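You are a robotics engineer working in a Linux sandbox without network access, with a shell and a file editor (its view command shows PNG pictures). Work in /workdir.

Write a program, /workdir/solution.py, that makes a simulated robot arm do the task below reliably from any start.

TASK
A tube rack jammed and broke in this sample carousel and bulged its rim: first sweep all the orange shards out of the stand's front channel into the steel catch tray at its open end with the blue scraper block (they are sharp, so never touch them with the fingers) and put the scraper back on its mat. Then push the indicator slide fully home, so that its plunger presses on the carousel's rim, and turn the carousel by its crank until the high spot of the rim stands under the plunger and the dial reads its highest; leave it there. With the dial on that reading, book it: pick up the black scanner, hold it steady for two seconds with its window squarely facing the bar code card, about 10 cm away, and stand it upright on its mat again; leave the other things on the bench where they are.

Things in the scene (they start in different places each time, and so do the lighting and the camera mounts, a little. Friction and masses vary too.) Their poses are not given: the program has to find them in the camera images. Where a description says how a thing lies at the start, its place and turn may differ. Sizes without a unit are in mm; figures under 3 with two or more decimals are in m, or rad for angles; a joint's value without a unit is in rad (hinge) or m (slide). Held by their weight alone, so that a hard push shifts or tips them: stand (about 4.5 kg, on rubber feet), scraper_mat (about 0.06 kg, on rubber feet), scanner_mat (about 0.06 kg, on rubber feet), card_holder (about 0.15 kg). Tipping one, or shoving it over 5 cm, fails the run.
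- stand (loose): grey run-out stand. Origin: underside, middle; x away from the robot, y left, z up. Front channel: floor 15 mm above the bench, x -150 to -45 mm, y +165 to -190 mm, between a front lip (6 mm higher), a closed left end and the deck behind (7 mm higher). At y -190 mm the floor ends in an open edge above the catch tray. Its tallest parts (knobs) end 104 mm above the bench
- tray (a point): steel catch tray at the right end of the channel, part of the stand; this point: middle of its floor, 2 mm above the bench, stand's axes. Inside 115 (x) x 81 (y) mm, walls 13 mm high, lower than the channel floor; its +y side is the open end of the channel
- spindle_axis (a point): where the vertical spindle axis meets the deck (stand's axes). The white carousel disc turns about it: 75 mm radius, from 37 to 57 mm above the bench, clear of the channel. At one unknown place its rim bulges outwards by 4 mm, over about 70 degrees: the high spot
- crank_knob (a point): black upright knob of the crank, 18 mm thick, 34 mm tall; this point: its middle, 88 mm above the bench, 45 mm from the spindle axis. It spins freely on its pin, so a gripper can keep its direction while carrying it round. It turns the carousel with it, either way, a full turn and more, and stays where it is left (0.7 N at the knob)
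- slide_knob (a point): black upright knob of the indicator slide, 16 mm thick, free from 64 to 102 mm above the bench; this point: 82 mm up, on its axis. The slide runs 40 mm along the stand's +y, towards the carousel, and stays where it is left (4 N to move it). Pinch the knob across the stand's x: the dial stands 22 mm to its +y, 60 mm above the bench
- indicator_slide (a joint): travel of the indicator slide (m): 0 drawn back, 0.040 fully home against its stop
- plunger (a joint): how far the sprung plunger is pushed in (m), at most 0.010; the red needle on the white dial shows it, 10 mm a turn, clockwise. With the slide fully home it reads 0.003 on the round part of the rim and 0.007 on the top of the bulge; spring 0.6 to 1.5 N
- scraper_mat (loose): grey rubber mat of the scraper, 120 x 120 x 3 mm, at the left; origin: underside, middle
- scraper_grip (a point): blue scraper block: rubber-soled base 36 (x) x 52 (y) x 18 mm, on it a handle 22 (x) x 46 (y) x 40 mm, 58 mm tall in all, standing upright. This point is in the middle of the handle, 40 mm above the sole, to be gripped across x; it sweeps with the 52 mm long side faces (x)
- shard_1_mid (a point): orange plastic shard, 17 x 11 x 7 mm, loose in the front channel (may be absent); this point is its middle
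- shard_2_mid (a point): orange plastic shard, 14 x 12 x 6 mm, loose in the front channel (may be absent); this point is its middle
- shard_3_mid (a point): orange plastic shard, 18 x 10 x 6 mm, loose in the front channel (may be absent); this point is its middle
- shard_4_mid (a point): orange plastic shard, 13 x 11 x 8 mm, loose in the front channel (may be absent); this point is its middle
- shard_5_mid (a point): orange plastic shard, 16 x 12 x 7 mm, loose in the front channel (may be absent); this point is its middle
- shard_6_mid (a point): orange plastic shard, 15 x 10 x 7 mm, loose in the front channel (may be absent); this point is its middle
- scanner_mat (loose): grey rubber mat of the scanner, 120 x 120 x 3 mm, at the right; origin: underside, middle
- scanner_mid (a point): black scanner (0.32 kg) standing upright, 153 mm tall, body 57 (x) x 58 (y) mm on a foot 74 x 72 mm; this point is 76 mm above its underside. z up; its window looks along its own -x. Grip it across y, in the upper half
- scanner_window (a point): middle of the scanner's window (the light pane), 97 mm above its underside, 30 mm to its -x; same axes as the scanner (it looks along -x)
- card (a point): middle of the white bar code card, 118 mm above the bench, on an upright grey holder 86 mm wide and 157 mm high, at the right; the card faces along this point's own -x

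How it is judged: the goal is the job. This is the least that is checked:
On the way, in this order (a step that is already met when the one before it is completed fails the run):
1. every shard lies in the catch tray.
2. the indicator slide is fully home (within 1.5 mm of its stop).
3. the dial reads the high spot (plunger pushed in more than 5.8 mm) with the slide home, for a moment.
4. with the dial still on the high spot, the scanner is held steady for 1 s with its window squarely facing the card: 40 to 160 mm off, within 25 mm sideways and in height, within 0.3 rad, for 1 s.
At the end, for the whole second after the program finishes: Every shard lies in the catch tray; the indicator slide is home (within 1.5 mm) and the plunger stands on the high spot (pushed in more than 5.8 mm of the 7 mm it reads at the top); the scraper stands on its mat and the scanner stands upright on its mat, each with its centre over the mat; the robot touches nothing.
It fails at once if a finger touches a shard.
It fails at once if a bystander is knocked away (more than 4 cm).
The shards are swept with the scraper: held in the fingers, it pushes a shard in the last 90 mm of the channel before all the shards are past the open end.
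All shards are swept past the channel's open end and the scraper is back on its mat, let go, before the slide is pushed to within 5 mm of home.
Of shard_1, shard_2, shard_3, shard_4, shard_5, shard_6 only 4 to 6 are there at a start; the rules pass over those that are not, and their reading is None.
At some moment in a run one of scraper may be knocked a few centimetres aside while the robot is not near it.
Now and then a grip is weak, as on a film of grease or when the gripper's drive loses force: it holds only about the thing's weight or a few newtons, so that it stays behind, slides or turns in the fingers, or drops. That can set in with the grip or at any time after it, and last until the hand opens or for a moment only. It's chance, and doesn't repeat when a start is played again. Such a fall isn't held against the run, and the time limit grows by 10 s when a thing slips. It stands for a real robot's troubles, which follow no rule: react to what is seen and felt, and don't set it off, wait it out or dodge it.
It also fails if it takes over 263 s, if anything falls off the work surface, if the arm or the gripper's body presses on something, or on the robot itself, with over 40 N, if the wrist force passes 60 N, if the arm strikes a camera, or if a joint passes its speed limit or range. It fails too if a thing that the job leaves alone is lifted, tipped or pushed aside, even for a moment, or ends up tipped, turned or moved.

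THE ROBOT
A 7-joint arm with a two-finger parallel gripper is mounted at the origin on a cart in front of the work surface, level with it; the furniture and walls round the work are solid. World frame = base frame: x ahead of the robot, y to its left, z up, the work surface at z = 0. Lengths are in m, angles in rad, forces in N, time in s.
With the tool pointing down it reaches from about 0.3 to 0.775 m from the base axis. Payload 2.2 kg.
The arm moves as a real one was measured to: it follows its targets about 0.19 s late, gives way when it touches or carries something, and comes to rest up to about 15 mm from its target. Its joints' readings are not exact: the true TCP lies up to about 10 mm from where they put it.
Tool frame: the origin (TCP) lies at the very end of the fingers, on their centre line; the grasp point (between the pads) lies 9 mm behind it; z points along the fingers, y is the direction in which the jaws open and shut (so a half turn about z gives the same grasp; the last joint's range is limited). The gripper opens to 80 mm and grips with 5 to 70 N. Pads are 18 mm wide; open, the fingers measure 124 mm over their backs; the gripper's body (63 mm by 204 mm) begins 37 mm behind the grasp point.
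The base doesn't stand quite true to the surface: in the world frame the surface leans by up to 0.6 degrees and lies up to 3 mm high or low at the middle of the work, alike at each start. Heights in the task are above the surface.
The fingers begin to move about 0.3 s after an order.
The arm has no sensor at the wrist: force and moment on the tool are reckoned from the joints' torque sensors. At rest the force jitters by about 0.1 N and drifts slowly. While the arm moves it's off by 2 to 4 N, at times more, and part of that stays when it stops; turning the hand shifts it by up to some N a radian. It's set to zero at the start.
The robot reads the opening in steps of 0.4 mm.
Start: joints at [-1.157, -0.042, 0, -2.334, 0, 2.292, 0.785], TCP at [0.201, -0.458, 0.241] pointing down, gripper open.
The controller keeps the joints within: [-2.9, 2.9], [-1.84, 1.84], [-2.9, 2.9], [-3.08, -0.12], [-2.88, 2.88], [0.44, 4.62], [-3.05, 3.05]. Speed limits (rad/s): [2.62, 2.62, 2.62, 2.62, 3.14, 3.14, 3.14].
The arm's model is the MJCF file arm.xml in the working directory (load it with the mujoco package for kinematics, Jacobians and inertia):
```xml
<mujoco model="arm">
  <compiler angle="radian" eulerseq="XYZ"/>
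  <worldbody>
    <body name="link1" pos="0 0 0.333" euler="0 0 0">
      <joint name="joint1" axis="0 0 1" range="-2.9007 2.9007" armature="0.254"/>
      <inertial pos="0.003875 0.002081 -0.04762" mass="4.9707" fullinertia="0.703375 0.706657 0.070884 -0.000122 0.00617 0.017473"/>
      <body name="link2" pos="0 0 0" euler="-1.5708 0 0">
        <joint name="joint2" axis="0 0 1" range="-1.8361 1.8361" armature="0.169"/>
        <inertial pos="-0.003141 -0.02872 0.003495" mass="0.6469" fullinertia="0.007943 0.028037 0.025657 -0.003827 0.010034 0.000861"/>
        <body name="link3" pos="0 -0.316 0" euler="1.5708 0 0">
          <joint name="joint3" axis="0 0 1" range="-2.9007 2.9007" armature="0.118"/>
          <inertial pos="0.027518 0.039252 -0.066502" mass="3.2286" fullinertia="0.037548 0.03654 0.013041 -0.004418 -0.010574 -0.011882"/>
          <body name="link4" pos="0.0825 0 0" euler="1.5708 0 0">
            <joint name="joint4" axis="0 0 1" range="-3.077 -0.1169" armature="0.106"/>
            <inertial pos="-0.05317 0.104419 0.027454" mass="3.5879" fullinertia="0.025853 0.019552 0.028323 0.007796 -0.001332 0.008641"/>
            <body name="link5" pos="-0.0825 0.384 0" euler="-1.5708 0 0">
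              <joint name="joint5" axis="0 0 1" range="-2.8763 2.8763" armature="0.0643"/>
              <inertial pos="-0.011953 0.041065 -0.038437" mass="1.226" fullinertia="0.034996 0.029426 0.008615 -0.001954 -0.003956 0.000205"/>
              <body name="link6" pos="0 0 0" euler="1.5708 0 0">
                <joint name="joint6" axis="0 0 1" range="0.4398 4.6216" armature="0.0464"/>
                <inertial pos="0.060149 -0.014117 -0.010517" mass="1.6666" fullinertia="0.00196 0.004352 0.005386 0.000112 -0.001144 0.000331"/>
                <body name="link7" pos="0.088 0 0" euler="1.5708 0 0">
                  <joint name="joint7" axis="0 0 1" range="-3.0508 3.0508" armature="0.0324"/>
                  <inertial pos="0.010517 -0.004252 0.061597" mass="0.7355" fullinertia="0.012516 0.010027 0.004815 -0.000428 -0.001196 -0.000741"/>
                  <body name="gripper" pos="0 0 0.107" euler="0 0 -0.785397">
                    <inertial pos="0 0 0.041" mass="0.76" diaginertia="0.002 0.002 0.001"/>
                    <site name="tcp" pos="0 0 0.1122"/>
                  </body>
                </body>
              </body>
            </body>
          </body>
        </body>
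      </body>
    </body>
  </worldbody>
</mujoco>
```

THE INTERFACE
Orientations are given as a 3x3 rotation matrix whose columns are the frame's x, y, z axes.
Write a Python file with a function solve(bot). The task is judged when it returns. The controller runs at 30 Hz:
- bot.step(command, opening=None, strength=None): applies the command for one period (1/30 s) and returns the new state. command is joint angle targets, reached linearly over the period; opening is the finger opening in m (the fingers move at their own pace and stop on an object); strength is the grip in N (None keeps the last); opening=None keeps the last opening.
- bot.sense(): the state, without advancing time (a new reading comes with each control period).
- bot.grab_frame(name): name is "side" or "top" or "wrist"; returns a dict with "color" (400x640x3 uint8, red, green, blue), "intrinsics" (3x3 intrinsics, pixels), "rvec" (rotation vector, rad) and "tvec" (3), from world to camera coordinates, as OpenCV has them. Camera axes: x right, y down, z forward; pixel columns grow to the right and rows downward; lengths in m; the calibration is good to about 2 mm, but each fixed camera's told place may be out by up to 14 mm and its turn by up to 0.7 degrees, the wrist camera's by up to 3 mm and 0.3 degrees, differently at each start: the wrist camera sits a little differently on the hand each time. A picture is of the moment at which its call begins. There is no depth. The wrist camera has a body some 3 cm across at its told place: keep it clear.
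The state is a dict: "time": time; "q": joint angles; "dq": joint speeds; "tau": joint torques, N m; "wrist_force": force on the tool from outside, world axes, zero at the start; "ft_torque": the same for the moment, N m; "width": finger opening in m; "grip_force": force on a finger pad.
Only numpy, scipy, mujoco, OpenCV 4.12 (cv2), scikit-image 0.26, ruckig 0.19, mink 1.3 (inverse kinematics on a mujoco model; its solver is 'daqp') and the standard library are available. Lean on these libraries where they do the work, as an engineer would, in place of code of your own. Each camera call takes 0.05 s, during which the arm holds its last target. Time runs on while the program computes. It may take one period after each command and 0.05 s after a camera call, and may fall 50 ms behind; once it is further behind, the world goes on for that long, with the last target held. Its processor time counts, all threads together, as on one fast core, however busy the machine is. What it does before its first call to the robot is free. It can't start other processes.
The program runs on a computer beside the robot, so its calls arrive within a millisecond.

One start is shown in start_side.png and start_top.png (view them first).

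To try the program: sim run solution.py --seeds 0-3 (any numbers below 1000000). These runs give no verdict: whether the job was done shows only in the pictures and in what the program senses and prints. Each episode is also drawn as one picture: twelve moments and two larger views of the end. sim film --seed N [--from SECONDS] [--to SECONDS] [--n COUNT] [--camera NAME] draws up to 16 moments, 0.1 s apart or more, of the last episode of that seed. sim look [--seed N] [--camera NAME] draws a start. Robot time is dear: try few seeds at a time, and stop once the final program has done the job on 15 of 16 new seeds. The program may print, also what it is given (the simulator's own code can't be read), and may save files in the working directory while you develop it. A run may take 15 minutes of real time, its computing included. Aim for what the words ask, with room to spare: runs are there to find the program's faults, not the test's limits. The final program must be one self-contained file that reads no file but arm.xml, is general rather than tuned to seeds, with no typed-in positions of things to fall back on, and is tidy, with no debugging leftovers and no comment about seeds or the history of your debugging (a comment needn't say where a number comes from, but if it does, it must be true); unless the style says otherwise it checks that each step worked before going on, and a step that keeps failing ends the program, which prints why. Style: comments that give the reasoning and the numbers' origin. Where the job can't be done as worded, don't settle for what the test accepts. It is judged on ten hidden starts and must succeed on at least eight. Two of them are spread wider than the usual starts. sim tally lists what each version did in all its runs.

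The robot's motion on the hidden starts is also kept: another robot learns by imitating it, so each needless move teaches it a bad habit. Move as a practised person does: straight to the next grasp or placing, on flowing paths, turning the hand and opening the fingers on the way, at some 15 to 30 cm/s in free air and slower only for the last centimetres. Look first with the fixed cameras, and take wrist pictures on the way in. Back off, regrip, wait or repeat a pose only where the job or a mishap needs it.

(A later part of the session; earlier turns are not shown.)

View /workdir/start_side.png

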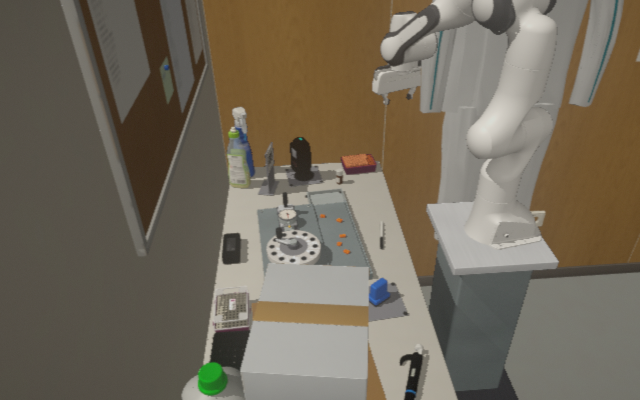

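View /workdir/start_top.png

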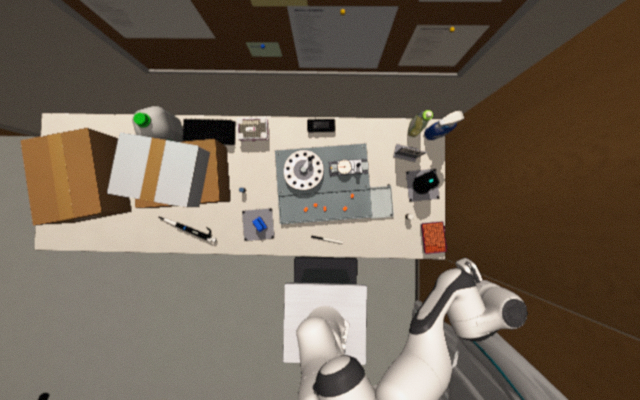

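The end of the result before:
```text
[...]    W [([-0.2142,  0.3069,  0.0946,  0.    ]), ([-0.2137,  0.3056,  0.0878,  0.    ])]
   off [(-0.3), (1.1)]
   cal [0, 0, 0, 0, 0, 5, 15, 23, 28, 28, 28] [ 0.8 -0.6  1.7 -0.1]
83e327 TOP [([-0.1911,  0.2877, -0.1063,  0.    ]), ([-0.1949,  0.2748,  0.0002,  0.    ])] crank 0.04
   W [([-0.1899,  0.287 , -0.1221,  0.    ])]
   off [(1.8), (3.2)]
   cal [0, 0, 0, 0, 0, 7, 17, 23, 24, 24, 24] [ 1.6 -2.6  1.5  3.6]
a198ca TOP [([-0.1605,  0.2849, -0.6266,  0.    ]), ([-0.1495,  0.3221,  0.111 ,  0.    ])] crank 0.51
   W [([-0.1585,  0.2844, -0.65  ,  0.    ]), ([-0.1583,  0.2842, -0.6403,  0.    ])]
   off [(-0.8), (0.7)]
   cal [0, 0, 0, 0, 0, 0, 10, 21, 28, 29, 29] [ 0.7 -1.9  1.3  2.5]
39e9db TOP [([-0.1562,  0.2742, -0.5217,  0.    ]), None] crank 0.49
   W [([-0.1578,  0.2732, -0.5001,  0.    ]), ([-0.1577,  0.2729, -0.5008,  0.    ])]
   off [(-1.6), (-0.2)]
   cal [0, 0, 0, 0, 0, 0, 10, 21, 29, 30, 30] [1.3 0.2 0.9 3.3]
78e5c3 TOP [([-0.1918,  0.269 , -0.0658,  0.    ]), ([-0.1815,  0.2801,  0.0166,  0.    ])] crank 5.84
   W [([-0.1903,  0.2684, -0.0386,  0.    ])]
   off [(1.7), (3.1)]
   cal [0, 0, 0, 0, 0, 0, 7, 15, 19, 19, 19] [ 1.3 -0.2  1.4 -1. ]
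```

```bash
cd /workdir && cat > dev/t_tmp.py <<'E'
from load import *
import glob,warnings;warnings.simplefilter('ignore')
I=[]
for f in glob.glob('data/run_*.pkl'):
    h=f[9:15];R=read_run(h);c=R['log'][-1]['cal'];s=R['job']['stand'];print(h,s,c[13:15],round(c[18]-s[2],3),'mat',R['job']['mat'],'card',R['job']['card'],'scanner',R['job']['scanner_home'],find_scanner(View.as_told(R['pics'][0][2]).seen_from(s),np.array([0,-.4,0]),.3,.003))
R=read_run('391661');f=R['pics'][0][2];v=View.as_told(f).seen_from(R['job']['stand']);im=cv2.resize(v.color,None,fx=5,fy=5,interpolation=cv2.INTER_CUBIC)
for P in (STAND_OUTLINE[:,0],holes(R['log'][0]['cal'][19]),place(MAT_OUTLINE[:,0],R['job']['mat']),place(HOLDER_OUTLINE[:,0],R['job']['card'])):
    for p in v.project(P): cv2.circle(im,tuple(int(a) for a in (p+.5)*5),2,(255,0,0),-1)
save('a',im[500:1400,1000:2400])
E
python dev/t_tmp.py
```

View /workdir/pics/a.png

```text
c08593 [ 0.569   0.0292 -0.0687] [0.5685 0.0305] -0.01 mat [-0.2155  0.2783  0.1037] card [ 0.1309 -0.3287 -0.0461] scanner [ 0.0435 -0.3672 -0.3523] [ 0.0439 -0.3723  0.    ]
35a7fd [0.5614 0.0217 0.0071] [0.5568 0.0204] -0.007 mat [-0.1241  0.2592  0.0444] card [ 0.0849 -0.2649 -0.1844] scanner [-0.0358 -0.3701  0.2077] [-0.0381 -0.3704  0.    ]
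391661 [ 0.5626  0.0014 -0.1114] [0.5688 0.0182] -0.006 mat [-0.2519  0.2418  0.1333] card [ 0.1138 -0.3004 -0.1053] scanner [ 0.019  -0.3906 -0.0255] [ 0.021  -0.3913  0.    ]
Traceback (most recent call last):
  File "/workdir/dev/t_tmp.py", line 5, in <module>
    h=f[9:15];R=read_run(h);c=R['log'][-1]['cal'];s=R['job']['stand'];print(h,s,c[13:15],round(c[18]-s[2],3),'mat',R['job']['mat'],'card',R['job']['card'],'scanner',R['job']['scanner_home'],find_scanner(View.as_told(R['pics'][0][2]).seen_from(s),np.array([0,-.4,0]),.3,.003))
                                                                                                                                                                     ~~~~~~~~^^^^^^^^^^^^^^^^
KeyError: 'scanner_home'
```

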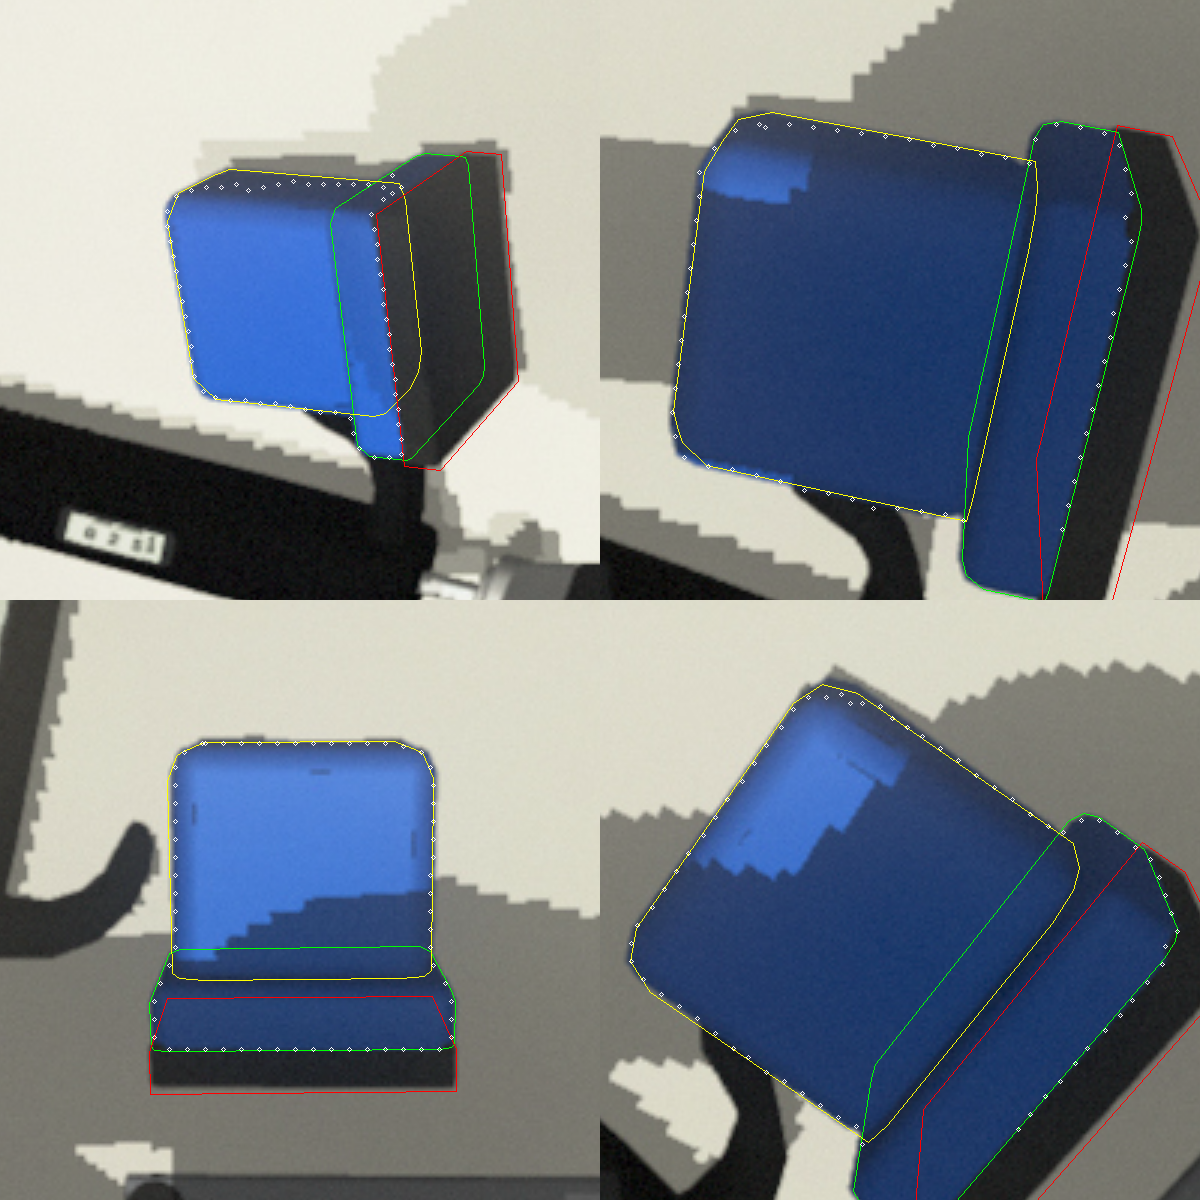

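```bash
cd /workdir && sim run dev/rec.py --seeds 100,103 2>&1 | tail -30; python dev/show.py 39e9db 39 52
```

View /workdir/pics/w.png

View /workdir/pics/p.png

```text
seed 100: ran (37.79 s, 0.17 s of it while the program computed)
  peaks (forces smoothed over 0.04 s; joint_speed as a share of its limit): {'wrist_N': 11.25, 'joint_speed': 0.51}
  printed:
    channel swept
    slide home: the dial reads 2.76 mm
    high spot: the dial reads 6.69 mm
    reading booked
    job done
    t 36.3333
    rec 391661 cal [ 0.      0.0062  0.0017  0.0007  0.0128 -0.0045 -0.0006  0.0016  0.0004  0.0008  0.0011 -0.0012 -0.0007  0.5689  0.0171  0.0023  0.0001  0.0023 -0.1192  0.1462  0.0114] 51
seed 103: ran (75.58 s, 0.34 s of it while the program computed)
  peaks (forces smoothed over 0.04 s; joint_speed as a share of its limit): {'wrist_N': 14.4, 'joint_speed': 0.5}
  printed:
    channel swept
    slide home: the dial reads 2.76 mm
    high spot: the dial reads 6.70 mm
    the scanner slipped
    reading booked
    the scraper has been knocked aside
    the scraper has toppled
    the scraper has toppled
    the scraper has toppled
    the scraper has toppled
    the scraper has toppled
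    job done
    t 73.95
    rec 39e9db cal [ 0.      0.0058  0.0067 -0.0001  0.013  -0.0032  0.0001  0.0009 -0.0009  0.0007  0.0026 -0.0015 -0.0003  0.5729  0.0245  0.0021  0.0024  0.0043  0.0826 -0.3497  0.0003] 82
seed 100 drawn, picture: /workdir/pics/film_49_100.png
seed 103 drawn, picture: /workdir/pics/film_49_103.png
2 run
```

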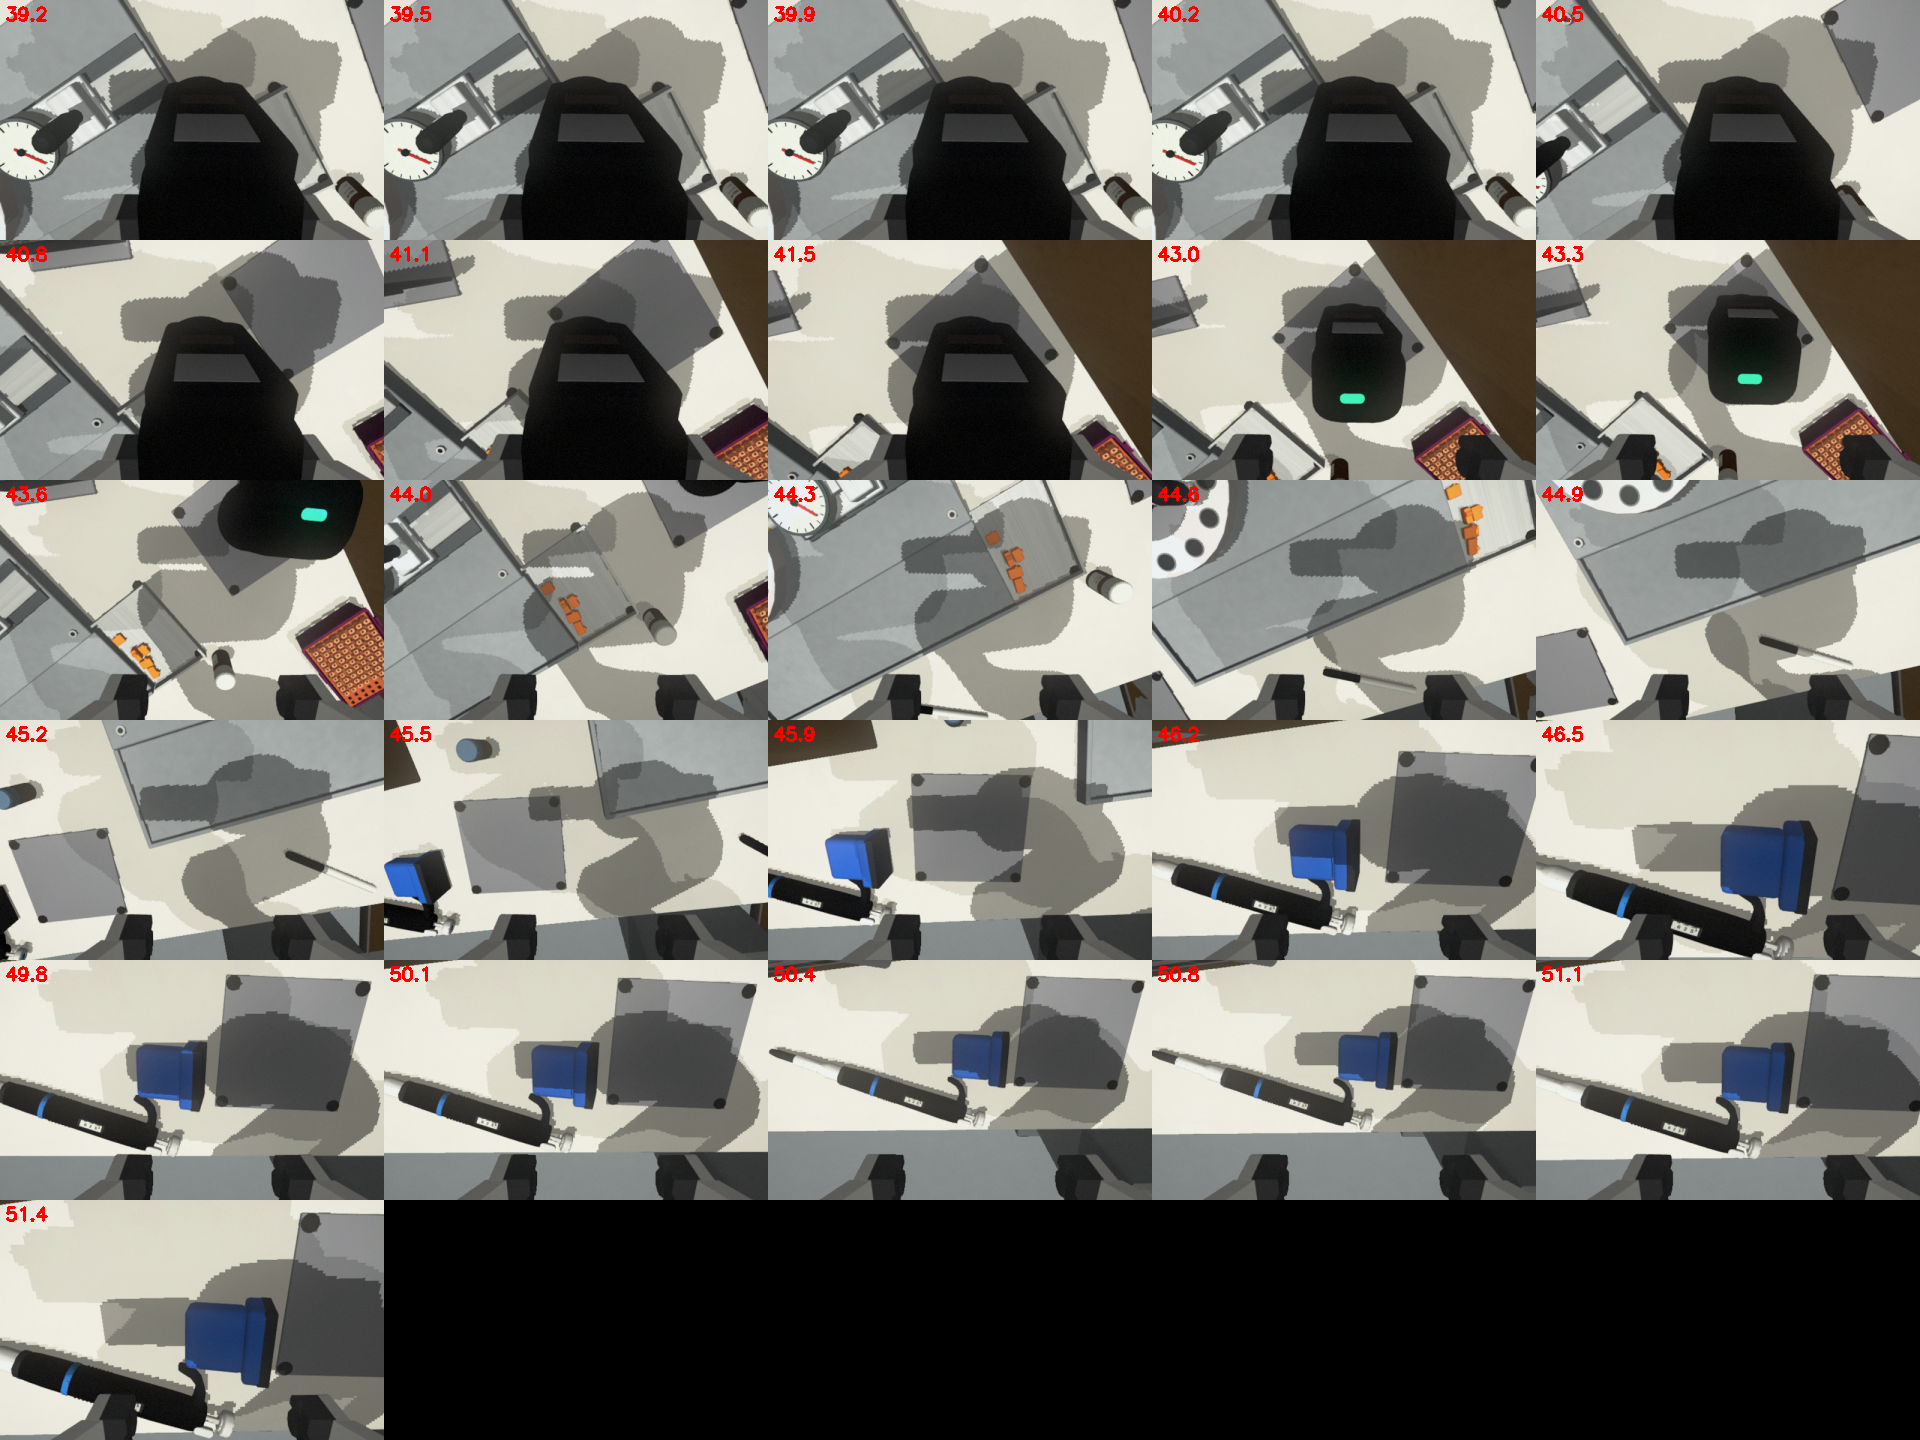

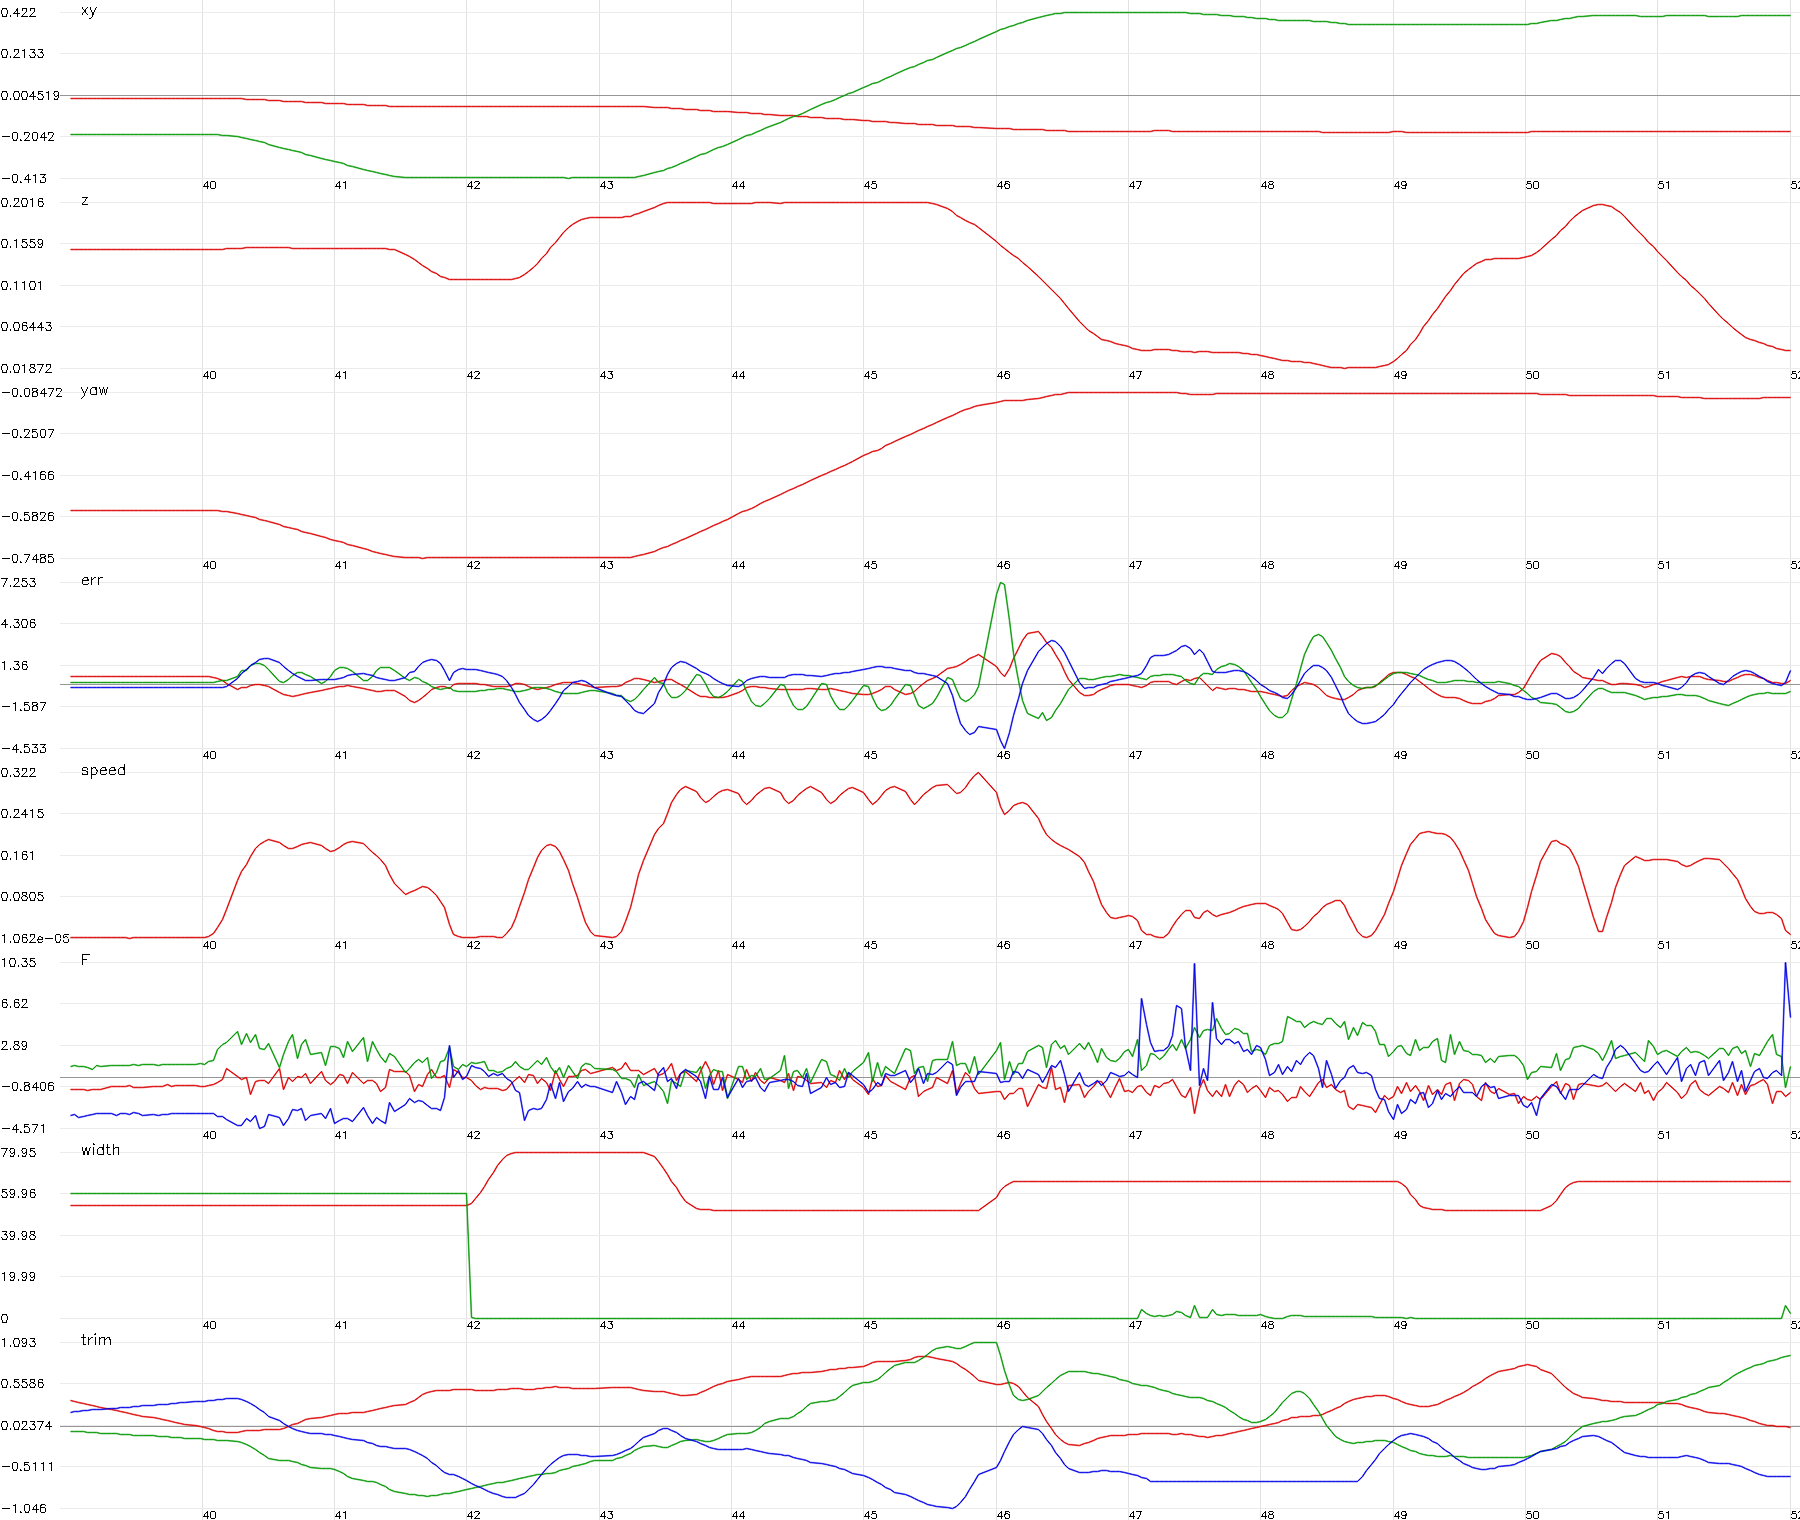

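```bash
cd /workdir && sim film --seed 103 --from 47.1 --to 48.8 --n 16 --camera wrist; cat > dev/t_tmp.py <<'E'
from load import *
R,V=load('39e9db');c=Calibration(np.zeros(3),0)
last=0
for l in R['log']:
    c.state=l['cal'];p=c.hand(l['q'])
    if l['time']>46 and p[2]<.042 and l['width']>.06 and l['time']-last>.09:
        if l['time']-last>1: print()
        last=l['time'];print(round(l['time'],2),(p[1:3]*1e3).round(1),(l['plan'][1:3]*1e3).round(1),l['wrist_force'].round(1),round(l['grip_force'],1))
for v in V:
    if v.t>45.5 and .1<v.hand[2]<.145: print(round(v.t,1),find_scraper(v,np.array([-.18,.35,0]),.2))
E
python dev/t_tmp.py; python dev/show.py 39e9db 28 37
```

View /workdir/pics/part_7_103.png

View /workdir/pics/w.png

```text
picture: /workdir/pics/part_7_103.png

47.0 [422.  42.] [421.4  38.5] [-1.2  2.5  0.5] 0.0
47.1 [421.8  38.3] [421.4  36.7] [-0.7  0.6  7.1] 3.9
47.2 [422.   38.6] [421.4  36.6] [-0.8  2.   2.3] 0.9
47.3 [421.9  38.5] [420.   35.4] [-0.5  2.5  2.8] 1.1
47.4 [419.4  37.4] [415.8  34. ] [-1.7  3.4  6.2] 2.9
47.5 [414.3  36.2] [410.9  34.6] [-3.3  4.5 10.2] 6.0
47.6 [410.2  36.5] [406.   35.4] [-1.2  4.3 -0.3] 0.2
47.7 [405.7  36.3] [401.   35.2] [-1.7  4.4  2.9] 1.2
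47.8 [400.9  35.9] [396.1  34.3] [-0.8  4.4  3. ] 1.5
47.9 [395.2  34.7] [391.3  32.8] [-1.4  3.9  2.5] 1.2
48.0 [389.1  32.1] [386.9  30.4] [-1.2  2.4  2.6] 1.5
48.1 [383.4  29.1] [382.4  28.3] [-1.3  3.   0.4] 0.0
48.2 [379.   26.7] [377.9  26.3] [-2.2  5.4  1. ] 0.9
48.3 [377.8  25.7] [374.   23.2] [-0.8  5.   1.1] 1.0
48.4 [376.2  23.5] [370.1  20.3] [-1.2  5.   2. ] 0.8
48.5 [371.7  20.6] [365.5  19.2] [-1.   5.3  1.5] 0.7
48.6 [365.   18.8] [360.5  21.1] [-1.4  4.4 -0.3] 0.6
48.7 [359.6  19.1] [359.1  22. ] [-2.9  4.4  1. ] 0.7
48.8 [358.9  19.2] [359.1  22.2] [-2.6  4.6  0.4] 0.6
48.9 [359.2  20.2] [359.1  25.1] [-2.4  3.  -1.9] 0.1
49.0 [359.9  25.7] [359.1  34.4] [-1.8  2.3 -3.8] 0.1
49.1 [359.9  38.5] [359.1  50.7] [-0.5  2.1 -2.9] 0.0

51.9 [402.5  40.6] [403.2  37.9] [-1.3  2.   0.6] 0.0
52.0 [402.6  38.1] [403.2  36.6] [-1.4  1.   5.3] 2.1
52.1 [403.1  38.6] [403.   36.4] [-1.   2.1  2.1] 0.7
52.2 [402.7  38.2] [400.6  34.7] [0.2 1.8 3.8] 1.7
52.3 [400.   37.3] [396.  34.] [-0.6  2.4  2.5] 1.4
52.4 [395.3  36.1] [391.1  34.9] [-2.4  4.8  8. ] 4.5
52.5 [391.   36.2] [386.1  35.4] [-0.3  3.2  0.3] 0.3
52.6 [386.5  36. ] [381.2  34.9] [-0.2  4.5  3. ] 1.3
52.7 [381.2  35.3] [376.3  33.9] [-1.3  3.7  1.1] 1.3
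52.8 [375.2  33.6] [371.7  32.1] [-0.7  3.1  3.9] 1.1
52.9 [369.3  30.8] [367.3  29.6] [-0.5  2.7 -0.1] 0.5
53.0 [364.   28.1] [362.7  27.7] [-1.   3.2 -0.2] 0.0
53.1 [361.   26.6] [358.4  25.3] [-1.4  4.6  1.2] 0.9
53.2 [359.6  25.1] [354.6  22.1] [-0.2  5.1  2.2] 0.9
53.3 [356.7  22.1] [350.6  19.6] [-1.4  5.2  1.4] 0.9
53.4 [351.7  19.7] [345.6  19.6] [-1.4  5.9 -0.6] 0.8
53.5 [345.3  19.1] [341.5  21.6] [-0.7  5.1 -0. ] 0.7
53.6 [341.6  19.5] [341.  22.] [-0.2  4.4 -0.2] 0.7
53.7 [341.3  19.4] [341.   22.7] [-0.7  5.  -0.8] 0.7
53.8 [341.7  21.4] [341.   27.3] [-0.9  4.3 -2.6] 0.1
53.9 [342.   28.9] [341.   39.2] [ 0.2  2.3 -2.5] 0.1

56.77 [383.9  40.5] [384.9  37.9] [-0.7  2.7 -0.3] 0.0
56.87 [384.   38.1] [384.9  36.6] [-1.5  1.1  5. ] 2.2
56.97 [384.5  38.5] [384.7  36.4] [-2.   1.6  2. ] 0.8
57.07 [384.1  38.2] [382.3  34.7] [-0.4  1.5  3.3] 1.6
57.17 [381.8  37.3] [377.7  34. ] [-1.   2.7  2.4] 1.7
57.27 [377.  36.] [372.8  34.9] [-0.5  3.7 10.3] 6.7
57.37 [373.   36.2] [367.8  35.4] [-0.4  4.3  0.6] 0.0
57.47 [368.4  36. ] [362.9  34.9] [-0.   5.1  1.9] 1.3
57.57 [363.1  35.3] [358.   33.9] [-0.9  3.8  1.5] 1.3
57.67 [357.2  33.6] [353.4  32.1] [-1.6  2.6  2.1] 1.1
57.77 [351.2  30.9] [349.   29.6] [-1.5  4.3  0.2] 0.4
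57.87 [345.9  28.4] [344.4  27.7] [-0.5  3.8 -0.7] 0.0
57.97 [343.1  27. ] [340.1  25.3] [-0.6  4.8  0.9] 0.8
58.07 [341.1  25.1] [336.3  22.1] [-1.6  5.9  2. ] 0.7
58.17 [338.   21.6] [332.2  19.6] [-0.8  5.6  1. ] 0.8
58.27 [333.1  19.1] [327.3  19.6] [-1.4  5.5  0.2] 0.8
58.37 [326.9  18.7] [323.2  21.6] [-2.3  3.8 -0.8] 0.7
58.47 [323.3  19.3] [322.7  22. ] [-1.4  4.5  0.2] 0.7
58.57 [323.   19.3] [322.7  22.7] [-2.1  4.7 -0. ] 0.6
58.67 [323.5  21.2] [322.7  27.3] [-2.   2.6 -1.9] 0.1
58.77 [323.8  29. ] [322.7  39.2] [-1.9  2.8 -3.2] 0.1

61.63 [363.2  40.5] [364.1  37.9] [-0.9  2.5  0.9] 0.0
61.73 [363.2  38. ] [364.1  36.6] [-1.5  1.4  6. ] 2.4
61.83 [363.7  38.4] [364.   36.4] [-1.3  2.5  3.2] 0.9
61.93 [363.4  38.1] [361.6  34.7] [0.3 2.1 4.6] 1.7
62.03 [361.1  37.3] [357.  34.] [-0.6  2.3  3.7] 1.9
62.13 [356.3  36. ] [352.1  34.9] [-0.2  3.5  6. ] 4.1
62.23 [352.2  36.2] [347.1  35.4] [-0.6  3.8  0.2] 0.1
62.33 [347.6  35.9] [342.1  34.9] [-0.3  5.3  1.8] 1.3
62.43 [342.4  35.2] [337.2  33.9] [-0.   4.3  2. ] 1.2
62.53 [336.5  33.6] [332.6  32.1] [-0.8  4.   2.2] 1.2
62.63 [330.6  31.1] [328.2  29.6] [-1.5  3.3 -0.2] 0.2
62.73 [325.5  28.5] [323.6  27.7] [-1.1  5.5  1. ] 0.7
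62.83 [322.6  27.1] [319.3  25.3] [-1.2  5.   2.3] 0.7
62.93 [320.1  24.6] [315.5  22.1] [-2.2  5.4  0.6] 0.8
63.03 [317.   21.1] [311.4  19.6] [-1.7  5.3  0.5] 0.8
63.13 [312.7  18.8] [306.5  19.6] [-2.   6.8  0.5] 1.4
63.23 [309.5  19.9] [302.4  21.6] [-2.9  8.6  1.6] 2.4
63.33 [308.4  21.7] [301.9  22. ] [-1.9  6.5  1.1] 1.9
63.43 [308.1  22. ] [301.9  22.7] [-2.2  8.3  1. ] 2.4
63.53 [307.2  23.9] [301.9  27.3] [-3.2  6.1 -1.5] 1.5
63.63 [303.9  30.4] [301.9  39.2] [-2.4  3.5 -2.7] 0.1

66.5 [356.8  40.4] [357.6  37.9] [-2.2  3.1  0. ] 0.0
66.6 [356.8  38. ] [357.6  36.6] [-2.   1.5  4.1] 2.4
66.7 [357.3  38.4] [357.4  36.4] [-1.9  2.6  1.6] 0.9
66.8 [357.   38.1] [355.   34.7] [0.1 2.7 3.8] 1.7
66.9 [354.8  37.3] [350.3  34. ] [-0.9  2.4  4.3] 2.2
67.0 [349.9  36. ] [345.4  34.9] [-0.6  4.5  4.2] 3.6
67.1 [346.2  36.6] [340.4  35.4] [0.5 4.4 1.8] 1.2
67.2 [341.9  36.7] [335.4  34.9] [-0.9  4.6  3.7] 1.9
67.3 [336.3  36.2] [330.5  33.9] [-1.3  4.   3.2] 1.4
67.4 [329.7  34.5] [325.9  32.1] [-0.9  2.8  2.5] 1.4
67.5 [323.2  31.9] [321.5  29.6] [0.7 3.3 0.8] 0.0
67.6 [317.9  28.6] [316.9  27.7] [-2.   3.6 -0.4] 0.0
67.7 [315.1  26.4] [312.5  25.3] [-2.   4.9  1. ] 0.9
67.8 [313.9  24.2] [308.7  22.1] [-2.2  5.4  1.6] 0.8
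67.9 [311.   20.9] [304.6  19.6] [-1.3  5.2  0.9] 0.7
68.0 [306.1  18.7] [299.6  19.6] [-4.6 10.7  4.8] 5.1
68.1 [304.9  21.1] [295.6  21.6] [-3.7  7.9  1.8] 2.2
68.2 [303.2  23.2] [295.1  22. ] [-3.2  8.5  1.9] 2.5
68.3 [302.6  23.8] [295.1  22.7] [-4.   9.1  2.8] 3.0
68.4 [301.5  25.8] [295.1  27.3] [-3.2  7.4  0.4] 1.8
68.5 [297.2  31.7] [295.1  39.2] [-2.2  2.8 -2.4] 0.1
46.2 [-0.1831  0.3534 -0.0865  1.    ]
49.8 [-0.1861  0.3355 -0.0998  1.    ]
51.1 [-0.1854  0.336  -0.1088  1.    ]
54.7 [-0.1869  0.3171 -0.0984  1.    ]
55.9 [-0.1859  0.3175 -0.0964  1.    ]
59.5 [-0.1869  0.2964 -0.085   1.    ]
60.8 [-0.1869  0.2968 -0.0906  1.    ]
64.4 [-0.1862  0.2893  0.0062  1.    ]
65.7 [-0.1862  0.29   -0.0131  1.    ]
69.3 [-0.1867  0.2774  0.0089  0.    ]
70.5 [-0.1865  0.2777 -0.0015  0.    ]
73.9 [-0.1718  0.2854 -0.0052  0.    ]
```

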